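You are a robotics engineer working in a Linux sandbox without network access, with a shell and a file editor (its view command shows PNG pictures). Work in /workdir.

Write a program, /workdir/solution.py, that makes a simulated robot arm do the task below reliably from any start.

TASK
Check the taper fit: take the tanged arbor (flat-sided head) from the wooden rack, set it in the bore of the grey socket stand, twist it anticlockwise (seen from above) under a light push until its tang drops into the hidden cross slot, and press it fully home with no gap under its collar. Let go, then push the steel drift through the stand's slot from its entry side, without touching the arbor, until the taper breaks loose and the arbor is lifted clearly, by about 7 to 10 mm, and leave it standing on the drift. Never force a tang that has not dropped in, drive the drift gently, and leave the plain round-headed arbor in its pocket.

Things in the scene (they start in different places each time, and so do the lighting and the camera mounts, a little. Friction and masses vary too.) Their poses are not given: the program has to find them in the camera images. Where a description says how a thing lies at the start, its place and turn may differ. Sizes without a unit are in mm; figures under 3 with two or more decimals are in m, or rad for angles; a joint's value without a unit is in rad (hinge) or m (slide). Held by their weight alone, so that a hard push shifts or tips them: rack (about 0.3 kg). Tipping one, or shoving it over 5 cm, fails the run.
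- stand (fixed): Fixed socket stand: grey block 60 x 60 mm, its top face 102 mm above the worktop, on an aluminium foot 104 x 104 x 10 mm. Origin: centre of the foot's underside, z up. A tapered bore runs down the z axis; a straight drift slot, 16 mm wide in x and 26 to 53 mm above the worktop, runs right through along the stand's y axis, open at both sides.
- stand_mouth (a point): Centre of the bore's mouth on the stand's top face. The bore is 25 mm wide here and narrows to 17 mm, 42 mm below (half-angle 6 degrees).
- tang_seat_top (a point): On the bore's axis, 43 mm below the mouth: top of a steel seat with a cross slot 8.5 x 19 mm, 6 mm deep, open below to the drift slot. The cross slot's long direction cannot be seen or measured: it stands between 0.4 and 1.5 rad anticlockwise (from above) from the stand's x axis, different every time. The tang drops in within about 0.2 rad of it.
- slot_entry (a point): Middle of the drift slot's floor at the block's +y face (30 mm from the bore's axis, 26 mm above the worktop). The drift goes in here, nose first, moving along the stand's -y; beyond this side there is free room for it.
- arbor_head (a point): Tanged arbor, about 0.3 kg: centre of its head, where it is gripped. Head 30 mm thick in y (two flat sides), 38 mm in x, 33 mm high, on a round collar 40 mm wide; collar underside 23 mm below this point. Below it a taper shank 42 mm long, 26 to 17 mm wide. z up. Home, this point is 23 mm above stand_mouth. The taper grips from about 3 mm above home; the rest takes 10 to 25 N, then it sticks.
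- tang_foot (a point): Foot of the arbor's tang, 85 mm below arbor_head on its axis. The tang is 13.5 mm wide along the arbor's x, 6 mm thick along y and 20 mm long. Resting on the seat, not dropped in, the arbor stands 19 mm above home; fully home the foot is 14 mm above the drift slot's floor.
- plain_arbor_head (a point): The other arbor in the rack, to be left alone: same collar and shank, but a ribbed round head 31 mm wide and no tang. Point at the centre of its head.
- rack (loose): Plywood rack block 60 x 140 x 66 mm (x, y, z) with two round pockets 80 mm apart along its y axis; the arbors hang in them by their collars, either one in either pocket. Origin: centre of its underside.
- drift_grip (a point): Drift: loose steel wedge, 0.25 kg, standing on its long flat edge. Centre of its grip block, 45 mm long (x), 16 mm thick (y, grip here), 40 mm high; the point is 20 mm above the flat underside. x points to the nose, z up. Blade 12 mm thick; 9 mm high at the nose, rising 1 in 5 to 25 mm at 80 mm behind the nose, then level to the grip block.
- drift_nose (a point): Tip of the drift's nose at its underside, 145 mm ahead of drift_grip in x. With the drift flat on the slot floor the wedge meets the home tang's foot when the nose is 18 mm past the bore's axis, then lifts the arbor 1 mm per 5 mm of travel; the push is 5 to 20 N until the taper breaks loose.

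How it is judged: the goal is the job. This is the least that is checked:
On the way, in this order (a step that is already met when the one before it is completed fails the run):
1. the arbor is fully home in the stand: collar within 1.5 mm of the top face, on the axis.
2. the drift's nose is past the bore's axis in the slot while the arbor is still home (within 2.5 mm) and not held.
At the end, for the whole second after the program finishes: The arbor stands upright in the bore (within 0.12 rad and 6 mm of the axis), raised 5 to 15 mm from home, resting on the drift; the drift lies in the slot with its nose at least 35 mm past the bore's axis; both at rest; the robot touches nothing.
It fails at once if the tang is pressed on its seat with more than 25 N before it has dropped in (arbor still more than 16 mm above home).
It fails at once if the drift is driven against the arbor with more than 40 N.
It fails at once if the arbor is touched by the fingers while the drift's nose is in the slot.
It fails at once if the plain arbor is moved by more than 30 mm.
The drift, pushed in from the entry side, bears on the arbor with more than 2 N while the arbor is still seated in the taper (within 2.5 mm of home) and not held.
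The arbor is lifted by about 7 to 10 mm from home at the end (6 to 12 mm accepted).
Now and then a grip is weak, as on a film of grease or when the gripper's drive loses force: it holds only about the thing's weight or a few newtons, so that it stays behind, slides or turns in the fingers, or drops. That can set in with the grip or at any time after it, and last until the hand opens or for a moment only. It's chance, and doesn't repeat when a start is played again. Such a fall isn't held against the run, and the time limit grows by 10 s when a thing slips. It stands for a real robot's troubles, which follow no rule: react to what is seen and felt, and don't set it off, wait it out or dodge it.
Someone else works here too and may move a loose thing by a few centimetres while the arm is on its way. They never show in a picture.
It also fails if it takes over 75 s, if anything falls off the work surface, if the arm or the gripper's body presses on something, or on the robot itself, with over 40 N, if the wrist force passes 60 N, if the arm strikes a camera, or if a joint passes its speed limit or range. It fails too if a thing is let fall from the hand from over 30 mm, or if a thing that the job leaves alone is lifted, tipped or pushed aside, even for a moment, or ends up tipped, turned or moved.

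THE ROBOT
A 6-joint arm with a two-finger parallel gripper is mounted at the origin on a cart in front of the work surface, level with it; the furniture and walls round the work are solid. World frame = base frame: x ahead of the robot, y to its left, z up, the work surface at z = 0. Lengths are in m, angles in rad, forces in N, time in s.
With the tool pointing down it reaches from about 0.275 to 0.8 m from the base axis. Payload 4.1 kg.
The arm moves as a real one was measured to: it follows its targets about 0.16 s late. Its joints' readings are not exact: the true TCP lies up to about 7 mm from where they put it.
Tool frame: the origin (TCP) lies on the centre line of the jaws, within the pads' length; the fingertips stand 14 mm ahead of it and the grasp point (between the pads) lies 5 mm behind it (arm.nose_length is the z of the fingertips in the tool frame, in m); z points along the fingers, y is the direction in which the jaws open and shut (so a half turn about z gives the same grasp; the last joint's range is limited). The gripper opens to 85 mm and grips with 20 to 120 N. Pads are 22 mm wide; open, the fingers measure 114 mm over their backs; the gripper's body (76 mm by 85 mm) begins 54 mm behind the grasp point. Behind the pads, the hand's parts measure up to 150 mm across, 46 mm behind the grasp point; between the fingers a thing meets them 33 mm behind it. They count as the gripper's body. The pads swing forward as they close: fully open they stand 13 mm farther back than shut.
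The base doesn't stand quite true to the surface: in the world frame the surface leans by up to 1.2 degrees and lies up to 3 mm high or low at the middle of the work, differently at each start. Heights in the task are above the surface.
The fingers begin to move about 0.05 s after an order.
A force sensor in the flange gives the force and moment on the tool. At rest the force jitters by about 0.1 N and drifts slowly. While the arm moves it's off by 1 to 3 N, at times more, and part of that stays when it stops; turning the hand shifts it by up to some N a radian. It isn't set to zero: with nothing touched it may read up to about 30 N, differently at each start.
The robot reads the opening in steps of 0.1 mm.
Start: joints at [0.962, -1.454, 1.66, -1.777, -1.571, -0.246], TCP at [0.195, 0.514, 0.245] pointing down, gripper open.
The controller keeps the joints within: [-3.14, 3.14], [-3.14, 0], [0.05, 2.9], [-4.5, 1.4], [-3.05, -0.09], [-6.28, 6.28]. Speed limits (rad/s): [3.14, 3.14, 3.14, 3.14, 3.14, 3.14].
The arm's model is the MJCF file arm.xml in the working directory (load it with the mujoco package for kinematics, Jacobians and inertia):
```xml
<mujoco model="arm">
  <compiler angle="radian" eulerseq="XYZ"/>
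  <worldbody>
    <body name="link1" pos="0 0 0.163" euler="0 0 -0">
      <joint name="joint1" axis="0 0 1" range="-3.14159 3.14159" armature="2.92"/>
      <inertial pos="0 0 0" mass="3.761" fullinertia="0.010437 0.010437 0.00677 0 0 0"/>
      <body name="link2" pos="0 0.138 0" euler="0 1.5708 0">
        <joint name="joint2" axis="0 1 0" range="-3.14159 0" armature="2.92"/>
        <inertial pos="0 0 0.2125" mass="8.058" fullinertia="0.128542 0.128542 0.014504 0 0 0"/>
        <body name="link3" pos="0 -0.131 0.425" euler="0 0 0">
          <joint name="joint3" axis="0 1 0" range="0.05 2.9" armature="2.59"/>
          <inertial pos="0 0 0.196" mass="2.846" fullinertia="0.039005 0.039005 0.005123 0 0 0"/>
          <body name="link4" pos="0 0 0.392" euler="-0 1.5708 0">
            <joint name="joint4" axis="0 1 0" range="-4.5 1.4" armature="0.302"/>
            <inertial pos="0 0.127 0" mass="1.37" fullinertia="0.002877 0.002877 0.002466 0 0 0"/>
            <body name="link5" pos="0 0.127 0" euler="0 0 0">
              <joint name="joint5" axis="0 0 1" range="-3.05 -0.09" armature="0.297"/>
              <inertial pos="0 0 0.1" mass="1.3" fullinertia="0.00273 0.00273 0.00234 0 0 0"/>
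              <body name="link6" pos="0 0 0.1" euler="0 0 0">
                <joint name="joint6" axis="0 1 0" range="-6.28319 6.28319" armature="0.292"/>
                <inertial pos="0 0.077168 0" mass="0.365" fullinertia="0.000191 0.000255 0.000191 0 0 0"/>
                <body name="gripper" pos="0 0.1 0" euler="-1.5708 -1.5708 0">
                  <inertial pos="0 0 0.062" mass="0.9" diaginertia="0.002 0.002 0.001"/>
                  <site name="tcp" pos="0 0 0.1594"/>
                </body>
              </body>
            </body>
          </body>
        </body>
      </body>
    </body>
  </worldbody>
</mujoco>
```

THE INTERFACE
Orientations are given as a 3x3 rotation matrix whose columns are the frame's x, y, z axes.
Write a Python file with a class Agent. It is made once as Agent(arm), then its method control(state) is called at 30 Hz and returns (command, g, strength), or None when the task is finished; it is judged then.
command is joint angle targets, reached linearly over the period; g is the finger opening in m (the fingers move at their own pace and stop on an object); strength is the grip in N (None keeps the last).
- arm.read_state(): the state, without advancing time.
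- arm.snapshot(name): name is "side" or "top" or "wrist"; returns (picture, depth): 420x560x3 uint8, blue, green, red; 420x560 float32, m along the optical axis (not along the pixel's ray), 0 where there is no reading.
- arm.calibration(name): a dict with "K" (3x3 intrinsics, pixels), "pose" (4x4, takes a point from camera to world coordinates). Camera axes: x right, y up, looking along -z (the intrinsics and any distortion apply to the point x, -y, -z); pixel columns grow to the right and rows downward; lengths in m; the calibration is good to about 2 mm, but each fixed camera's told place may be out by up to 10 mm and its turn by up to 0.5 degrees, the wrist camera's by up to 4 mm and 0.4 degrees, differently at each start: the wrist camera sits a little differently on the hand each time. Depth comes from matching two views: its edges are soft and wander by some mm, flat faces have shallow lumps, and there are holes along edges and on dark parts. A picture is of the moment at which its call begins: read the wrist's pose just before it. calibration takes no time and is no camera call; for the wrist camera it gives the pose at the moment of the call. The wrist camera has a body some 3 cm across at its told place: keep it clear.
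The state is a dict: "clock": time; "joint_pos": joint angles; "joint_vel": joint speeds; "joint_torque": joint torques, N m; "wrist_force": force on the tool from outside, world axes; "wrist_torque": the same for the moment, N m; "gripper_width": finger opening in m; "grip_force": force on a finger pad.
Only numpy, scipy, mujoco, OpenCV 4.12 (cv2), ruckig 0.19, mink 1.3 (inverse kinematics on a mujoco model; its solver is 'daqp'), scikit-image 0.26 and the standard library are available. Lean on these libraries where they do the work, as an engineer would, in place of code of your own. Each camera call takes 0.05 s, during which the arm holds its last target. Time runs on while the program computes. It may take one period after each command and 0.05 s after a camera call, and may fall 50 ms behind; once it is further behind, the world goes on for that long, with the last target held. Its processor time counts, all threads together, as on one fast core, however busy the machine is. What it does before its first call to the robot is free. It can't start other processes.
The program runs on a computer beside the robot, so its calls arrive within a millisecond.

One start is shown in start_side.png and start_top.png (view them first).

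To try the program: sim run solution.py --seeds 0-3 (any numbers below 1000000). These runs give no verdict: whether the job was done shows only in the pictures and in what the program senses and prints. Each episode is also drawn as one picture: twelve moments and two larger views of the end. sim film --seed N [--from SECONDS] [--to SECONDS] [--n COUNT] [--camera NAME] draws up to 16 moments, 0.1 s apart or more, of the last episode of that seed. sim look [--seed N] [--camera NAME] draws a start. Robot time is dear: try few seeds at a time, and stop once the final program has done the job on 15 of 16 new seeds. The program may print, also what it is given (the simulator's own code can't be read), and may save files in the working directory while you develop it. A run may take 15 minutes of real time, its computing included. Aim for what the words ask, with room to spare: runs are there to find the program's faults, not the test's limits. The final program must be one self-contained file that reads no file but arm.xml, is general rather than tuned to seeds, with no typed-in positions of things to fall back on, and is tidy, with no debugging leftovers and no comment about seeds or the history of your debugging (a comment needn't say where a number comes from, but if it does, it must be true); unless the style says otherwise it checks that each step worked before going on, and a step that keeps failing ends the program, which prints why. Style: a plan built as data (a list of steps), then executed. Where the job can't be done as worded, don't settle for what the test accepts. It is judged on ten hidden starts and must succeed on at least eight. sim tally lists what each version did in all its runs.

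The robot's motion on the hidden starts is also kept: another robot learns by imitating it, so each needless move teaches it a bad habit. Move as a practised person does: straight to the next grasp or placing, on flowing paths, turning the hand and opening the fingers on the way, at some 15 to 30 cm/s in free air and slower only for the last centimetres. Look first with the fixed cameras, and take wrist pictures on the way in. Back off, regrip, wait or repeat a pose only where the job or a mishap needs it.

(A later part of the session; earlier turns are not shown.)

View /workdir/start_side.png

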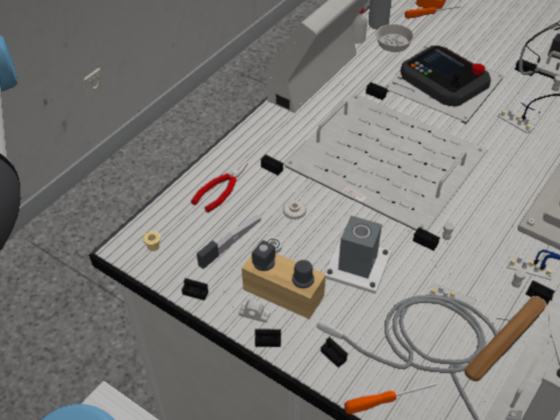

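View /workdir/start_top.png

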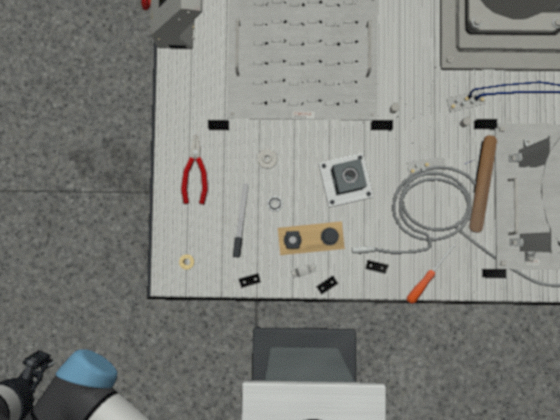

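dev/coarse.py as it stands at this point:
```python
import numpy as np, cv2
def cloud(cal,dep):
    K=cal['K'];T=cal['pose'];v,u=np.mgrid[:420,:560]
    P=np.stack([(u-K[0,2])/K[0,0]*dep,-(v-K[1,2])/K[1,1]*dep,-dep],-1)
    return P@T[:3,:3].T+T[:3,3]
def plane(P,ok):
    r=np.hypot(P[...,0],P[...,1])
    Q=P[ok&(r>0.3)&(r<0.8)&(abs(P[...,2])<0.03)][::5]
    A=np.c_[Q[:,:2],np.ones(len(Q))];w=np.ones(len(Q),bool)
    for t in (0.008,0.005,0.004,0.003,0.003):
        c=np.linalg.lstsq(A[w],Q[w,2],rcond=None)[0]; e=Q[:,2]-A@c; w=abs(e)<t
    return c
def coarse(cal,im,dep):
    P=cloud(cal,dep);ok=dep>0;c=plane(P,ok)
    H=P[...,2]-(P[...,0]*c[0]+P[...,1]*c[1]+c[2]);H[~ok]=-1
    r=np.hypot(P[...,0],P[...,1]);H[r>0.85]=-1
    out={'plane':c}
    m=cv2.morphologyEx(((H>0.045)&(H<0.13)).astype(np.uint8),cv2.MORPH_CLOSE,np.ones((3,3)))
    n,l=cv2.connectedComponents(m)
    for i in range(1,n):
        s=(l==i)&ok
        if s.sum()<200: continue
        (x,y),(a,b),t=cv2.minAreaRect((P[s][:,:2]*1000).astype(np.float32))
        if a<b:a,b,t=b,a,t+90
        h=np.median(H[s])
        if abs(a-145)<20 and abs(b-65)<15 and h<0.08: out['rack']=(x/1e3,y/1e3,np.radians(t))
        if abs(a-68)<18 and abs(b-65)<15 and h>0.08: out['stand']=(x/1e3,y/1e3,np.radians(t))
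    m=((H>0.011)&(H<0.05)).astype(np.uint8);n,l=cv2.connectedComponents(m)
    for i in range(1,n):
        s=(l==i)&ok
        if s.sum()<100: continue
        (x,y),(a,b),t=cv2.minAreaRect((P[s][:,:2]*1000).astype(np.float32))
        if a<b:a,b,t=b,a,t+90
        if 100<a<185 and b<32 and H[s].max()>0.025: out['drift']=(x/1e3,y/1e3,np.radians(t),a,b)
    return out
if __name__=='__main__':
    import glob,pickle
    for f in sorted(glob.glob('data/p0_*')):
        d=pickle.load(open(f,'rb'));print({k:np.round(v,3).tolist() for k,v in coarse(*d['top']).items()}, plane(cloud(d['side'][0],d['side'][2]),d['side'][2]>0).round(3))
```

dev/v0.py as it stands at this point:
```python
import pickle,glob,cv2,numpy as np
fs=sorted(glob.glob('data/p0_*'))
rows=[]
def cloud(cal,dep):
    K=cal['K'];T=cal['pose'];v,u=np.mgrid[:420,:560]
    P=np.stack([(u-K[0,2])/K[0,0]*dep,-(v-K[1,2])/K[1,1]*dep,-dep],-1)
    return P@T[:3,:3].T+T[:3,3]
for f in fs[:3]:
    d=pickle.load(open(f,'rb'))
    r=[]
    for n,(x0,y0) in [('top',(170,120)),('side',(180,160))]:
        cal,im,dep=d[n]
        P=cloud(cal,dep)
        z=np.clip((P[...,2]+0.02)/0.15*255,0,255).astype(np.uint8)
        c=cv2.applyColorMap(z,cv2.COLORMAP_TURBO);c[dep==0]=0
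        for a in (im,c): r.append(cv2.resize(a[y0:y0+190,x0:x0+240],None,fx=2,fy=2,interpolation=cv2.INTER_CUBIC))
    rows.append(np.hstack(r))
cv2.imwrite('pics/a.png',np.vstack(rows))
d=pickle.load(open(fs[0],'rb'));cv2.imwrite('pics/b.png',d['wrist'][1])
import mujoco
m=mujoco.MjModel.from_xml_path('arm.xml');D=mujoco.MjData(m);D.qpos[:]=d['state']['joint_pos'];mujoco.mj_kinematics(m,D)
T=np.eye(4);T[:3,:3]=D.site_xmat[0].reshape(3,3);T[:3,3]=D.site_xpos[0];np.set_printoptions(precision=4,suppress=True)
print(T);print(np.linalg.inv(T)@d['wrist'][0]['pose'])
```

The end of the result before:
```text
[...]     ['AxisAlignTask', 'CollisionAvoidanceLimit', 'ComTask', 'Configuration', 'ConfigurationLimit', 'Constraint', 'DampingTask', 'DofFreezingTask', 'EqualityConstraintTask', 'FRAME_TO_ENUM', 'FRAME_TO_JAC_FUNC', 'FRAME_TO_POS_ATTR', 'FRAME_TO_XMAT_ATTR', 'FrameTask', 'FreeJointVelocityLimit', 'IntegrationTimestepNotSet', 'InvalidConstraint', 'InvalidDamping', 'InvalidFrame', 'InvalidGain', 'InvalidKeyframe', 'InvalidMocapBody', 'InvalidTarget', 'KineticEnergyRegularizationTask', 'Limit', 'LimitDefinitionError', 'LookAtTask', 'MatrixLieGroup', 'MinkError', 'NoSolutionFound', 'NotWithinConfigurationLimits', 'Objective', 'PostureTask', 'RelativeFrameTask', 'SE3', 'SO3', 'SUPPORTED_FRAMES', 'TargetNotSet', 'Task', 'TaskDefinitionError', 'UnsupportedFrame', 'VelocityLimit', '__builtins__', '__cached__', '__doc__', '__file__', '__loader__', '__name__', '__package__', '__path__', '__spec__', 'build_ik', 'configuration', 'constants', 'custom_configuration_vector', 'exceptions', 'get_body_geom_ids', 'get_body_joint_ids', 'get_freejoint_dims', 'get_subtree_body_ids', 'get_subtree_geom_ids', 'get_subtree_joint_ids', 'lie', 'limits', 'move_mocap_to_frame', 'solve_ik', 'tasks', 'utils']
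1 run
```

```bash
cd /workdir; python - <<'E'
c=open('dev/coarse.py').read().split("if __name__")[0]
c=c.replace("H[r>0.85]=-1","H[(r>0.85)|(r<0.3)|(P[...,1]<-0.3)]=-1")
open('dev/probe1.py','w').write(c+'''
import mujoco, mink, ruckig, pickle, time
from scipy.spatial.transform import Rotation as Rot
FL=np.diag([1.,-1,-1])
def Rof(e): return Rot.from_euler('ZYX',e).as_matrix()@FL
class Agent:
    def __init__(s,arm):
        s.arm=arm; s.m=mujoco.MjModel.from_xml_path('arm.xml'); s.cfg=mink.Configuration(s.m)
        s.task=mink.FrameTask('tcp','site',1.0,0.3); s.gen=None; s.g=0.085; s.shots=[]; s.log=[]
    def ik(s,x):
        s.task.set_target(mink.SE3.from_rotation_and_translation(mink.SO3.from_matrix(Rof(x[3:])),np.array(x[:3])))
        for _ in range(2): s.cfg.integrate_inplace(mink.solve_ik(s.cfg,[s.task],1.0,'daqp',1e-9),1.0)
        return s.cfg.q.copy()
    def snap(s,tag,n='wrist'):
        st=s.arm.read_state();cal=s.arm.calibration(n);im,dep=s.arm.snapshot(n)
        s.shots.append(dict(tag=tag,cam=n,st=st,cal=cal,im=im,dep=dep));return cal,im,dep
    def move(s,x,tag=None,at=()):
        s.inp.target_position=list(x);k=0
        while True:
            r=s.otg.update(s.inp,s.out);s.out.pass_to_input(s.inp);s.x=np.array(s.out.new_position);yield
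            k+=1
            if k in at: s.snap(tag+'_mv')
            if r==ruckig.Result.Finished:break
        for _ in range(12): yield
        if tag:s.snap(tag)
    def run(s):
        o=coarse(*s.snap('top','top'));s.snap('side','side');print(o)
        s.cfg.update(s.st['joint_pos']);T=s.cfg.get_transform_frame_to_world('tcp','site').as_matrix()
        s.x=np.r_[T[:3,3],Rot.from_matrix(T[:3,:3]@FL).as_euler('ZYX')]
        s.otg=ruckig.Ruckig(6,1/30);s.inp=ruckig.InputParameter(6);s.out=ruckig.OutputParameter(6)
        s.inp.current_position=list(s.x);s.inp.max_velocity=[.28]*3+[1.5]*3;s.inp.max_acceleration=[.8]*3+[4]*3;s.inp.max_jerk=[5]*3+[25]*3
        s.inp.synchronization=ruckig.Synchronization.Phase
        s.snap('start')
        x,y,_=o['rack'];yield from s.move([x,y,.21,0,0,0],'rack_hi',(40,50,60))
        yield from s.move([x,y,.15,0,0,0],'rack_lo')
        yield from s.move([x,y,.23,0,0,0])
        x,y,t=o['stand'];t=(t+np.pi/4)%(np.pi/2)-np.pi/4
        yield from s.move([x,y,.23,t,0,0],'stand_hi',(15,))
        yield from s.move([x,y,.15,t,0,0],'stand_lo')
        yield from s.move([x,y,.15,t+1.4,0,0],'stand_turn')
        yield from s.move([x,y,.2,t+.7,0,0])
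        X,Y,u=o['drift'][:3];u=(u+np.pi/2)%np.pi-np.pi/2;X-=.05*np.cos(u);Y-=.05*np.sin(u)
        yield from s.move([X,Y,.16,u,-.5,0],'drift_hi')
        yield from s.move([X,Y,.08,u,-.5,0],'drift_lo')
        s.g=0.016
        yield from s.move([X,Y,.12,u,-.5,0],'drift_16')
        s.g=0.03
        yield from s.move([x-.19*np.sin(t),y+.19*np.cos(t),.12,t-np.pi/2,-.5,0],'slot_hi')
        yield from s.move([x-.19*np.sin(t),y+.19*np.cos(t),.06,t-np.pi/2,-.5,0],'slot_lo')
        pickle.dump((s.shots,s.log,o),open('/workdir/data/p1_%d.pkl'%(x*1e4),'wb'))
    def control(s,st):
        s.st=st
        if s.gen is None:s.gen=s.run()
        try: next(s.gen)
        except StopIteration: return None
        q=s.ik(s.x);s.log.append((st,s.x.copy(),q))
        return q,s.g,60
''')
E
time sim run dev/probe1.py --seeds 1-3; ls data pics
```

```text
seed 1: ran (21.22 s, 0.9 s of it while the program computed)
  peaks (forces smoothed over 0.04 s; joint_speed as a share of its limit): {'wrist_N': 1.63, 'joint_speed': 0.57}
  printed:
    {'plane': array([-0.01103877,  0.00123315,  0.00042753]), 'stand': (0.6271537475585938, -0.052248653411865235, np.float64(0.2710556702209106)), 'rack': (0.4476322021484375, 0.05796859359741211, np.float64(1.6350217604663848)), 'drift': (0.5134715576171875, 0.21462062072753907, np.float64(3.07013924259464), 159.70590209960938, 23.942520141601562)}
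seed 2: ran (21.77 s, 0.92 s of it while the program computed)
  peaks (forces smoothed over 0.04 s; joint_speed as a share of its limit): {'wrist_N': 1.66, 'joint_speed': 0.49}; upsets: ['drift was moved 19 mm at 13.8 s']
  printed:
    {'plane': array([0.00975318, 0.01211897, 0.00485878]), 'stand': (0.6472622680664063, -0.12589511108398438, np.float64(1.3838589298700925)), 'rack': (0.5186134643554687, -0.03164826202392578, np.float64(1.5483892883312969)), 'drift': (0.5125771484375, 0.16008908081054687, np.float64(3.120207203720348), 143.72840881347656, 29.48923110961914)}
seed 3: ran (21.25 s, 0.23 s of it while the program computed)
  peaks (forces smoothed over 0.04 s; joint_speed as a share of its limit): {'wrist_N': 1.54, 'joint_speed': 0.5}; upsets: ['drift was moved 25 mm at 1.4 s']
  printed:
    {'plane': array([ 0.02089182, -0.00265367, -0.00750739]), 'stand': (0.63264794921875, -0.09469102478027344, np.float64(1.6102129793020217)), 'rack': (0.4281383056640625, -0.03853929901123047, np.float64(1.7340898300220842)), 'drift': (0.49140496826171876, 0.18114065551757813, np.float64(0.10447754061851706), 151.6024627685547, 31.1231746673584)}
seed 1 drawn, picture: /workdir/pics/film_10_1.png
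seed 2 drawn, picture: /workdir/pics/film_10_2.png
seed 3 drawn, picture: /workdir/pics/film_10_3.png
3 run
data:
p0_0_990.pkl
p0_1_983.pkl
p0_2_988.pkl
p0_3_981.pkl
p0_4_1019.pkl
p0_5_1016.pkl
p1_6271.pkl
p1_6326.pkl
p1_6472.pkl

pics:
a.png
b.png
film_10_1.png
film_10_2.png
film_10_3.png
look_1.png
look_2.png
look_3.png

real	1m17.024s
user	0m0.038s
sys	0m0.007s
```

```bash
cd /workdir; cat > dev/v1.py <<'E'
import pickle,sys,cv2,numpy as np
sh,log,o=pickle.load(open(sys.argv[1],'rb'))
ims=[]
for s in sh[2:]:
    im=s['im'].copy();cv2.putText(im,s['tag'],(5,15),0,.5,(0,0,255));ims.append(im)
while len(ims)%4:ims.append(ims[0]*0)
cv2.imwrite('pics/a.png',np.vstack([np.hstack(ims[i:i+4]) for i in range(0,len(ims),4)]))
E
python dev/v1.py data/p1_6271.pkl
```

View /workdir/pics/a.png

View /workdir/pics/film_10_1.png

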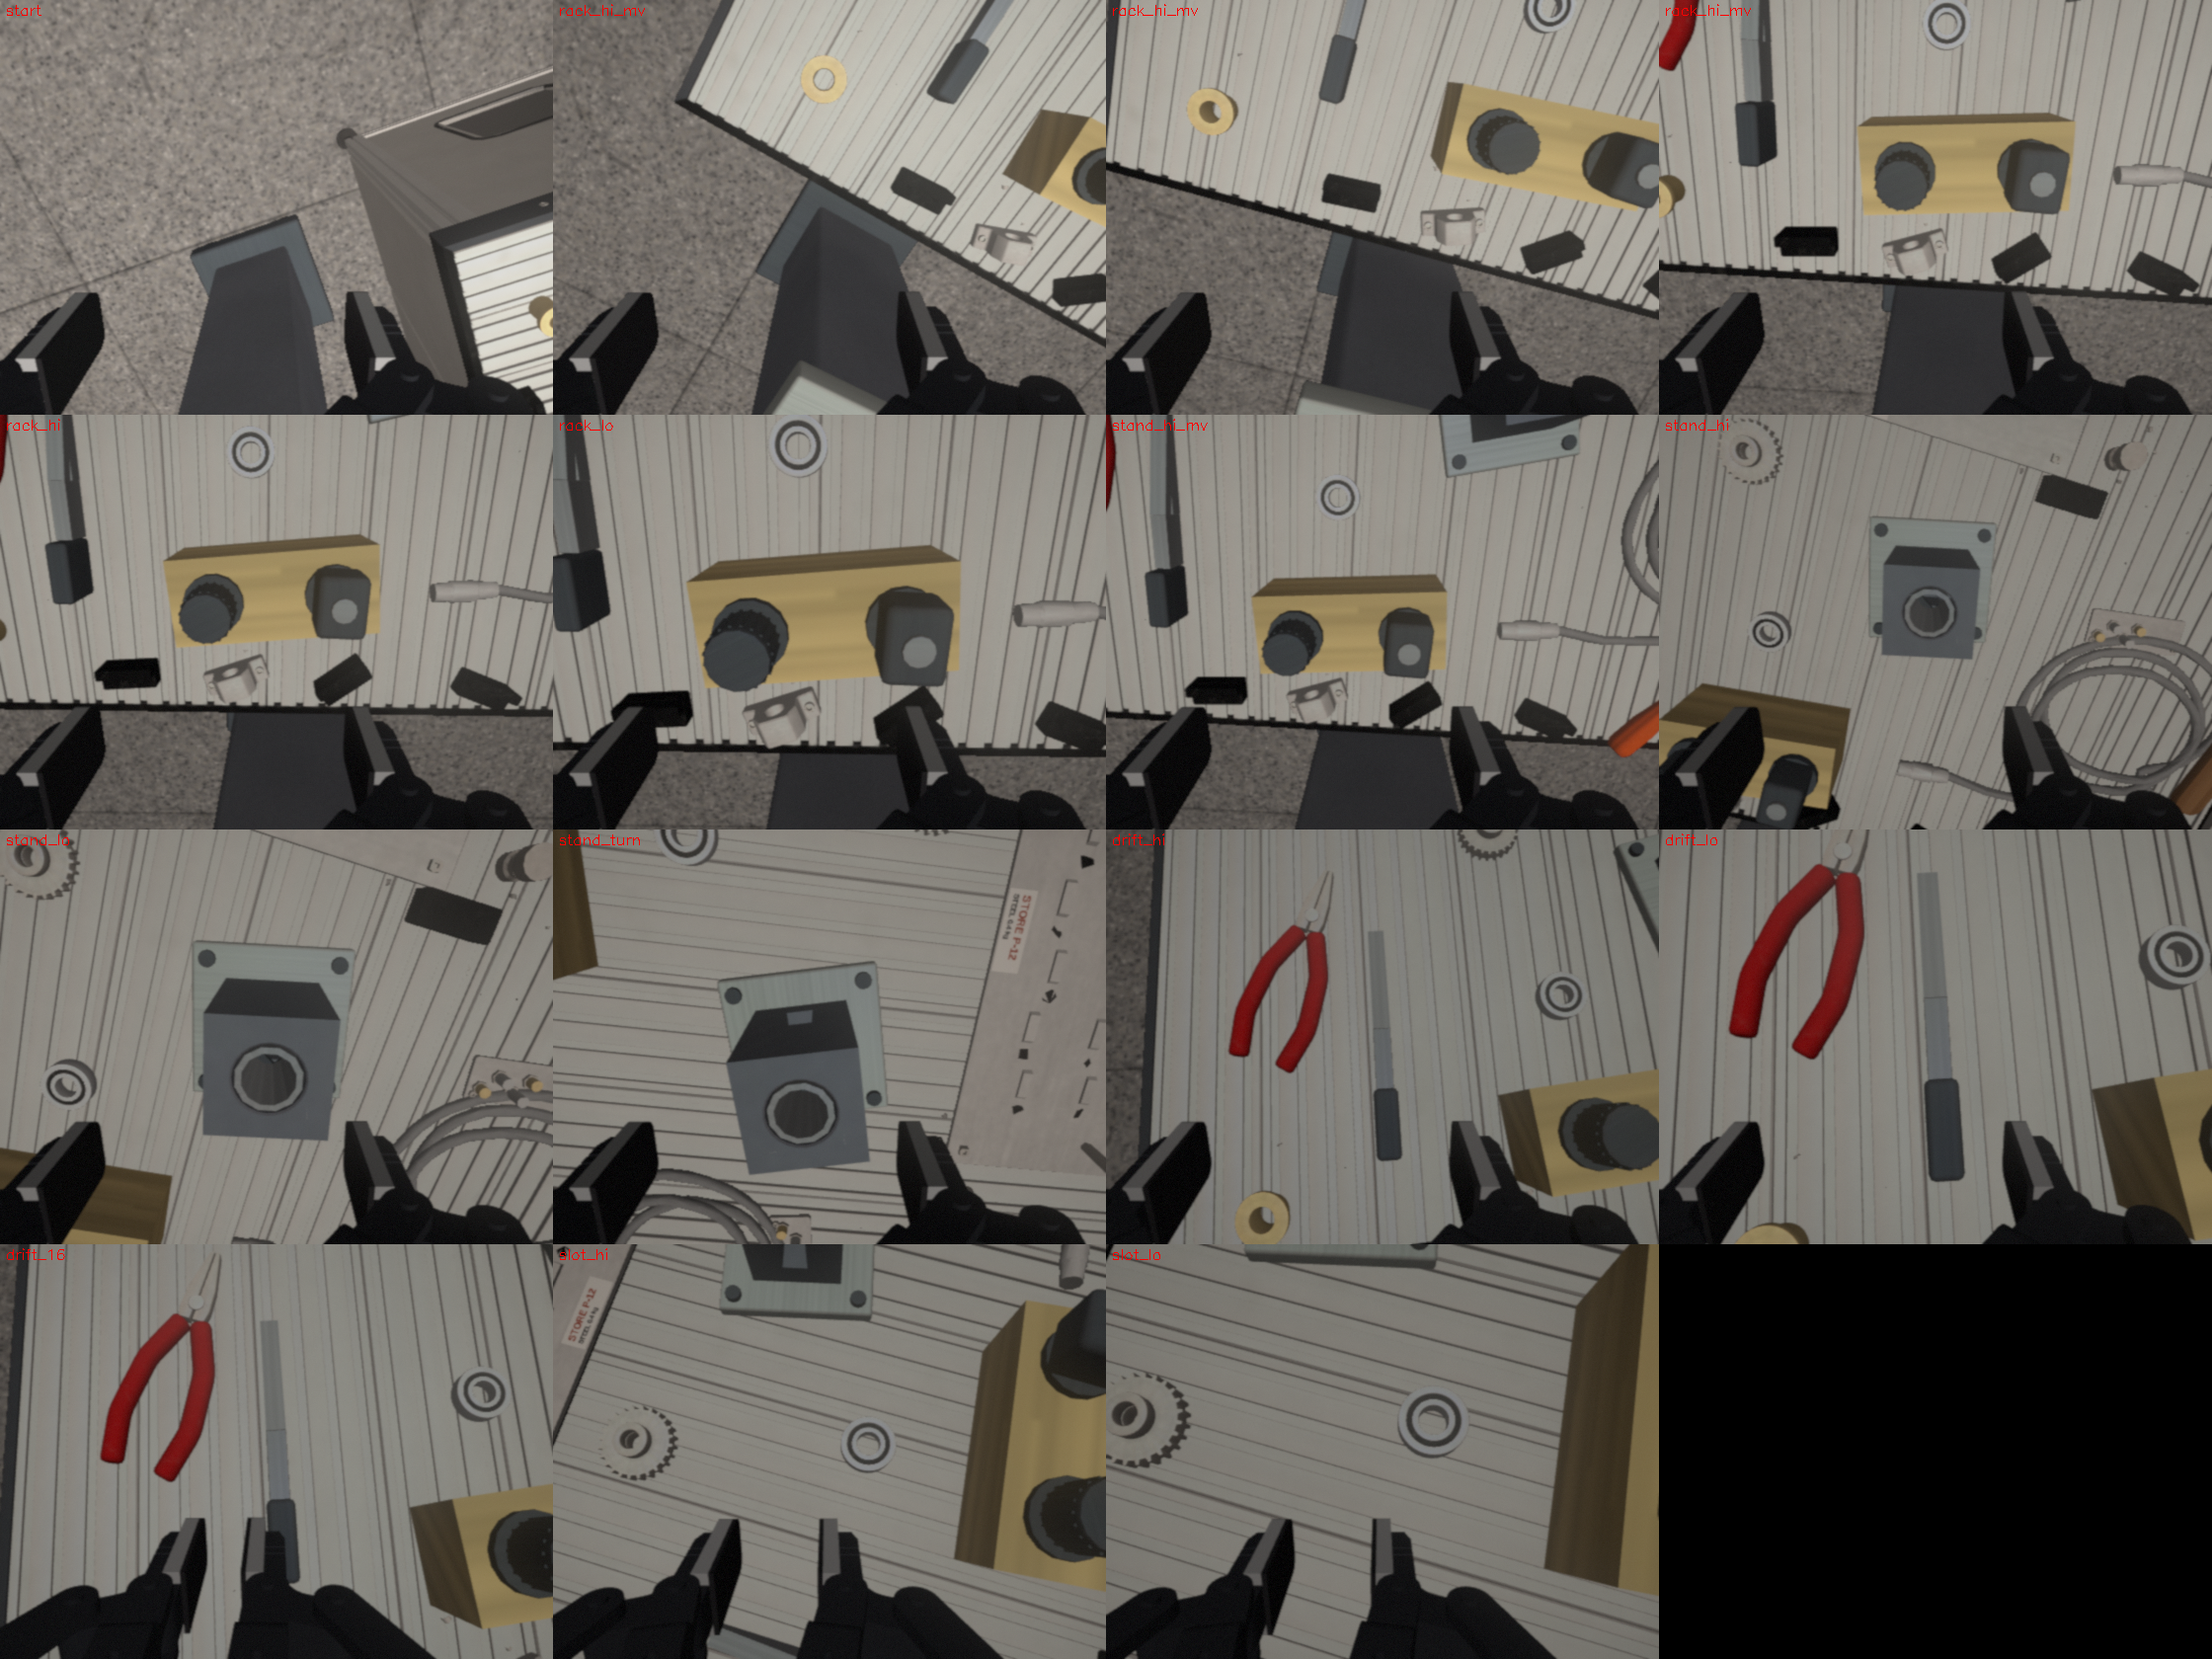

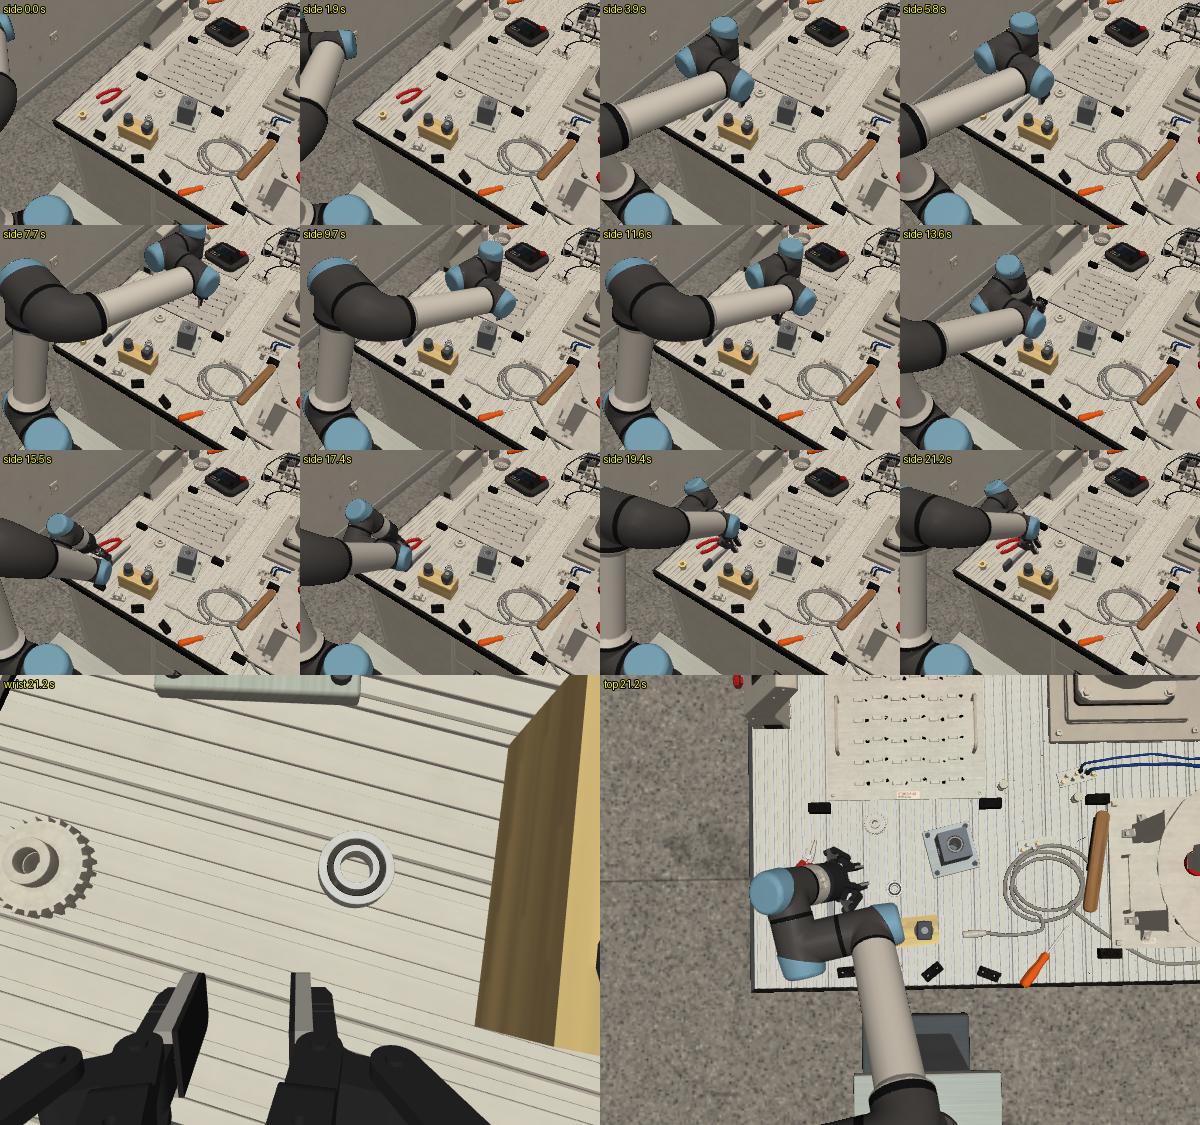

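```bash
cd /workdir; cat > dev/v2.py <<'E'
import pickle,sys,cv2,numpy as np,glob
sys.path.insert(0,'dev');from coarse import *
rows=[]
for f in sorted(glob.glob('data/p1_*')):
    sh,log,o=pickle.load(open(f,'rb'));S={s['tag']:s for s in sh}
    g=lambda a:(255*(a/255)**.6).astype(np.uint8)
    def cr(t,x,y,w=140,h=140):return cv2.resize(g(S[t]['im'][y:y+h,x:x+w]),(560,560),interpolation=cv2.INTER_CUBIC)
    rows.append(np.hstack([cr('stand_hi',0,275),cr('stand_hi',320,275),cr('stand_lo',190,150,180,180),cr('drift_16',150,260,160,160)]))
cv2.imwrite('pics/a.png',np.vstack(rows))
sh,log,o=pickle.load(open('data/p1_6271.pkl','rb'));S={s['tag']:s for s in sh}
r=[]
for t,lo,hi in [('rack_hi',-.02,.12),('rack_lo',-.02,.12),('stand_hi',-.02,.12),('stand_lo',-.02,.12),('drift_lo',-.02,.05),('slot_hi',-.02,.02)]:
    s=S[t];P=cloud(s['cal'],s['dep']);z=np.clip((P[...,2]-lo)/(hi-lo)*255,0,255).astype(np.uint8);c=cv2.applyColorMap(z,cv2.COLORMAP_TURBO);c[s['dep']==0]=0;r.append(c)
cv2.imwrite('pics/b.png',np.vstack([np.hstack(r[:3]),np.hstack(r[3:])]))
np.set_printoptions(precision=4,suppress=True,linewidth=200)
for f in sorted(glob.glob('data/p1_*')):
    sh,log,o=pickle.load(open(f,'rb'));print(o['plane'])
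    for s in sh[3:]:
        P=cloud(s['cal'],s['dep']);print(s['tag'],plane(P,s['dep']>0),s['st']['wrist_force'].round(1),s['st']['wrist_torque'].round(2),s['st']['gripper_width'])
for st,x,q in log[0:110:3]: print(round(st['clock'],3),(q-st['joint_pos'])*1e3,st['wrist_force'].round(1))
E
python dev/v2.py
```

View /workdir/pics/a.png

View /workdir/pics/b.png

```text
[-0.011   0.0012  0.0004]
rack_hi_mv [-0.0163 -0.0017  0.0093] [ -0.7 -10.1  -4.4] [-0.07  0.09 -0.15] 0.08496799999999999
rack_hi_mv [-0.0168 -0.0014  0.0095] [ -3.1 -10.6  -3.8] [-0.05  0.1  -0.18] 0.08496799999999999
rack_hi_mv [-0.0167 -0.0013  0.0095] [ -1.8 -11.   -4.4] [-0.15  0.04 -0.17] 0.08496799999999999
rack_hi [-0.017  -0.0016  0.0098] [-2.7 -9.8 -5.5] [-0.03  0.1  -0.16] 0.08496799999999999
rack_lo [-0.0169 -0.0016  0.0097] [ -2.8 -10.8  -4.1] [-0.03  0.09 -0.2 ] 0.08496799999999999
stand_hi_mv [-0.0168 -0.002   0.0097] [ -4.1 -11.8  -3.9] [ 0.03  0.21 -0.18] 0.08496799999999999
stand_hi [-0.0168 -0.0025  0.0103] [ -1.8 -10.9  -4.4] [-0.06  0.08 -0.19] 0.08496799999999999
stand_lo [-0.0168 -0.0022  0.0102] [ -2.1 -11.   -4.6] [-0.07  0.08 -0.18] 0.08496799999999999
stand_turn [ 0.0033 -0.0125 -0.0015] [ 3.3 -9.  -4.2] [-0.12  0.   -0.09] 0.08496799999999999
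drift_hi [-0.0161  0.0029  0.0077] [ -4.4 -10.3  -6.4] [ 0.1   0.87 -0.18] 0.08496799999999999
drift_lo [-0.0164  0.0035  0.0078] [ -4.5 -10.7  -6.3] [ 0.11  0.86 -0.21] 0.08496799999999999
drift_16 [-0.0168  0.0031  0.0081] [ -4.4 -10.4  -6. ] [ 0.11  0.86 -0.21] 0.016016
slot_hi [-0.0094 -0.0014  0.0054] [-5.2 -5.  -6. ] [ 0.86  0.21 -0.1 ] 0.029952
slot_lo [-0.0099 -0.0015  0.0056] [-5.2 -5.3 -6.1] [ 0.88  0.2  -0.1 ] 0.029952
[ 0.0209 -0.0027 -0.0075]
rack_hi_mv [ 0.0192  0.0059 -0.0137] [ 4.1 -0.7  1.4] [-0.   -0.07 -0.02] 0.08496799999999999
rack_hi_mv [ 0.0195  0.0061 -0.0137] [ 6.5 -1.5  0.2] [ 0.   -0.08 -0.03] 0.08496799999999999
rack_hi_mv [ 0.0189  0.0056 -0.0133] [6.1 0.3 0.2] [-0.01 -0.06 -0.01] 0.08496799999999999
rack_hi [ 0.0202  0.0053 -0.0136] [ 5.9 -1.6 -0.1] [-0.02 -0.07  0.  ] 0.08496799999999999
rack_lo [ 0.0198  0.0055 -0.0132] [ 5.  -1.4  0.9] [-0.02 -0.07  0.02] 0.08496799999999999
stand_hi_mv [ 0.0195  0.0053 -0.0133] [4.2 0.1 0.1] [0.01 0.03 0.  ] 0.08496799999999999
stand_hi [ 0.0189  0.0054 -0.0121] [ 5.1 -1.8 -0.1] [-0.02 -0.06 -0.01] 0.08496799999999999
stand_lo [ 0.0189  0.0056 -0.0118] [ 5.4 -1.1 -0.1] [-0.01 -0.05  0.  ] 0.08496799999999999
stand_turn [ 0.0201  0.0008 -0.0127] [ 4.4 -0.2 -0.1] [-0.01 -0.06 -0.04] 0.08496799999999999
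drift_hi [ 0.0184  0.0106 -0.0136] [ 5.1 -1.1  1.2] [-0.09  0.74 -0.01] 0.08496799999999999
drift_lo [ 0.0179  0.0114 -0.0131] [ 5.4 -1.8  1.3] [-0.09  0.73 -0.02] 0.08496799999999999
drift_16 [ 0.0185  0.0109 -0.0135] [ 5.1 -1.6  1.1] [-0.1   0.74 -0.01] 0.016016
slot_hi [ 0.0294  0.0036 -0.0179] [ 4.8 -2.9  0.5] [0.75 0.03 0.09] 0.029952
slot_lo [ 0.0289  0.0041 -0.0174] [ 4.3 -2.2  0.9] [0.76 0.03 0.07] 0.029952
[0.0098 0.0121 0.0049]
rack_hi_mv [ 0.0088  0.0106 -0.0064] [ -2.   -4.  -15.4] [ 0.24  0.13 -0.03] 0.08496799999999999
rack_hi_mv [ 0.0078  0.0097 -0.0064] [ -1.5  -3.9 -17.9] [ 0.27  0.08 -0.03] 0.08496799999999999
rack_hi_mv [ 0.0067  0.0083 -0.0063] [ -1.3  -4.5 -15.9] [ 0.29  0.03 -0.04] 0.08496799999999999
rack_hi [ 0.0067  0.0067 -0.0067] [ -1.9  -4.9 -15.4] [ 0.27 -0.04 -0.03] 0.08496799999999999
rack_lo [ 0.0063  0.0068 -0.0063] [ -1.5  -5.1 -16. ] [ 0.27 -0.04 -0.02] 0.08496799999999999
stand_hi_mv [ 0.0055  0.007  -0.0063] [ -2.8  -3.8 -16.1] [ 0.35  0.05 -0.03] 0.08496799999999999
stand_hi [ 0.0046  0.0068 -0.0059] [ -2.   -5.1 -16.5] [ 0.28 -0.08 -0.  ] 0.08496799999999999
stand_lo [ 0.0039  0.0073 -0.0051] [ -1.9  -5.2 -16.1] [ 0.29 -0.09 -0.02] 0.08496799999999999
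stand_turn [ 0.0076  0.0112 -0.007 ] [ -0.5  -4.7 -16.1] [ 0.15  0.23 -0.07] 0.08496799999999999
drift_hi [ 0.0054  0.0149 -0.0075] [ -1.6  -5.  -16.2] [0.28 0.67 0.02] 0.08496799999999999
drift_lo [ 0.0051  0.0148 -0.007 ] [ -2.2  -4.9 -16.2] [ 0.28  0.69 -0.01] 0.08496799999999999
drift_16 [ 0.0049  0.0152 -0.0071] [ -2.4  -5.3 -16.6] [ 0.3   0.69 -0.  ] 0.016016
slot_hi [ 0.0274 -0.006  -0.0194] [ -3.4  -2.3 -16.5] [ 0.66 -0.4   0.07] 0.029952
slot_lo [ 0.0092  0.009  -0.0083] [ -3.7  -3.1 -16.6] [ 0.66 -0.4   0.05] 0.029952
0.0 [-0.0612 -0.0524  0.0643 -0.012   0.      0.0071] [ -0.5  -3.8 -16. ]
1.167 [-3.843  -3.308   4.0565 -0.7484  0.      0.4446] [ -0.5  -4.1 -15.6]
1.267 [-19.0395 -15.9152  19.3915  -3.4644  -0.0359   1.9223] [ -0.8  -3.1 -15.9]
1.367 [-44.3278 -35.4691  42.5786  -7.1576  -0.0836   3.4062] [ -0.9  -3.6 -16.7]
1.467 [-74.4149 -55.4237  65.2301  -9.8546  -0.1073   2.9171] [ -0.4  -3.1 -17. ]
1.567 [-99.8947 -67.4821  77.4465 -10.0488  -0.107   -0.5941] [ -1.9  -2.6 -15.9]
1.667 [-114.7949  -68.9224   77.1137   -8.2758   -0.0586   -5.8586] [ -2.2  -3.5 -16.7]
1.767 [-123.5289  -64.5962   70.672    -6.0885   -0.0103  -11.6771] [ -0.2  -4.8 -17.2]
1.867 [-129.753   -57.8082   62.1949   -4.3635   -0.0099  -17.0735] [ -0.3  -5.1 -16.2]
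1.967 [-134.578   -49.6438   53.1144   -3.3996    0.0024  -21.6588] [ -0.5  -3.4 -15.4]
2.067 [-138.1133  -40.4337   43.8109   -3.3064    0.0028  -25.1345] [  0.1  -5.1 -17.1]
2.167 [-140.2375  -30.3011   34.4222   -4.0023    0.0031  -27.2471] [ -1.3  -4.4 -15.8]
2.267 [-140.7644  -19.4333   24.9532   -5.3894    0.0034  -27.7864] [  0.3  -4.8 -16.3]
2.367 [-139.6365   -8.0353   15.4222   -7.2684    0.0038  -26.6827] [ -1.5  -3.7 -15.9]
2.517 [-109.451     4.58      3.3056   -7.8512    0.1362  -18.8777] [ -1.1  -4.6 -16.1]
2.617 [-123.1894   15.6161   -4.6274  -10.8464   -0.0675  -17.8924] [ -1.6  -3.8 -15.6]
2.717 [-124.3654   26.6636  -13.6845  -12.8489   -0.0311  -13.5968] [ -1.5  -3.9 -16.8]
2.867 [-89.276   29.4122 -18.7359 -10.6062   0.1493  -4.7517] [ -0.8  -6.3 -16.1]
2.967 [-100.8977   43.8627  -30.9124  -12.9643   -0.0543    0.6063] [ -1.7  -4.9 -15.2]
3.067 [-102.1134   55.2392  -41.8823  -13.2031   -0.0419    7.3581] [ -2.3  -4.2 -15.9]
3.167 [-96.2398  63.2075 -51.316  -11.7617  -0.0175  14.6256] [ -1.3  -4.5 -15.9]
3.317 [-68.1505  54.2609 -47.3882  -7.079    0.0188  17.3803] [ -1.4  -5.3 -15.6]
3.417 [-56.0123  49.6882 -44.9701  -4.7086  -0.005   18.0592] [ -1.5  -5.2 -16. ]
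3.517 [-35.304   33.5594 -31.2677  -2.3422   0.0551  13.2271] [ -0.2  -4.7 -15.3]
3.617 [-15.945   15.6585 -14.9558  -0.8853   0.0792   6.5139] [ -1.8  -6.6 -15.7]
3.717 [-5.1795  5.1823 -5.1148 -0.262   0.0552  2.2882] [ -2.1  -6.  -16.1]
3.817 [-1.4355  1.4503 -1.5268 -0.07    0.0192  0.7162] [ -2.4  -4.7 -15.1]
3.917 [-0.3915  0.3823 -0.4468 -0.022   0.0072  0.2122] [ -2.4  -4.6 -15.3]
4.017 [-0.1035  0.1063 -0.1228 -0.01   -0.0048  0.0562] [ -2.4  -4.7 -15.8]
4.167 [-0.0195  0.19    0.4524 -0.6449 -0.0048  0.0082] [ -2.2  -5.  -15.6]
4.267 [-0.0075  2.7902  7.0799 -9.8246 -0.0048  0.0082] [ -1.6  -4.7 -15.2]
4.367 [ -0.0075  10.1896  24.0641 -33.8483  -0.0048  -0.0038] [ -1.5  -4.9 -14.7]
4.467 [ -0.0195  19.3042  40.736  -59.2387  -0.0048  -0.0038] [ -1.9  -4.  -14.8]
4.567 [ -0.0195  24.8671  46.29   -70.4876  -0.0048  -0.0038] [ -0.9  -4.2 -15.2]
4.667 [ -0.0075  22.8499  38.1211 -60.7575  -0.0048  -0.0038] [ -1.4  -4.8 -15.2]
4.767 [  0.0045  13.5162  21.2983 -35.249   -0.0048  -0.0038] [ -1.1  -4.6 -16.9]
4.867 [  0.0165   5.1557   7.9726 -13.8148  -0.0048  -0.0038] [ -1.4  -5.  -16.4]
```

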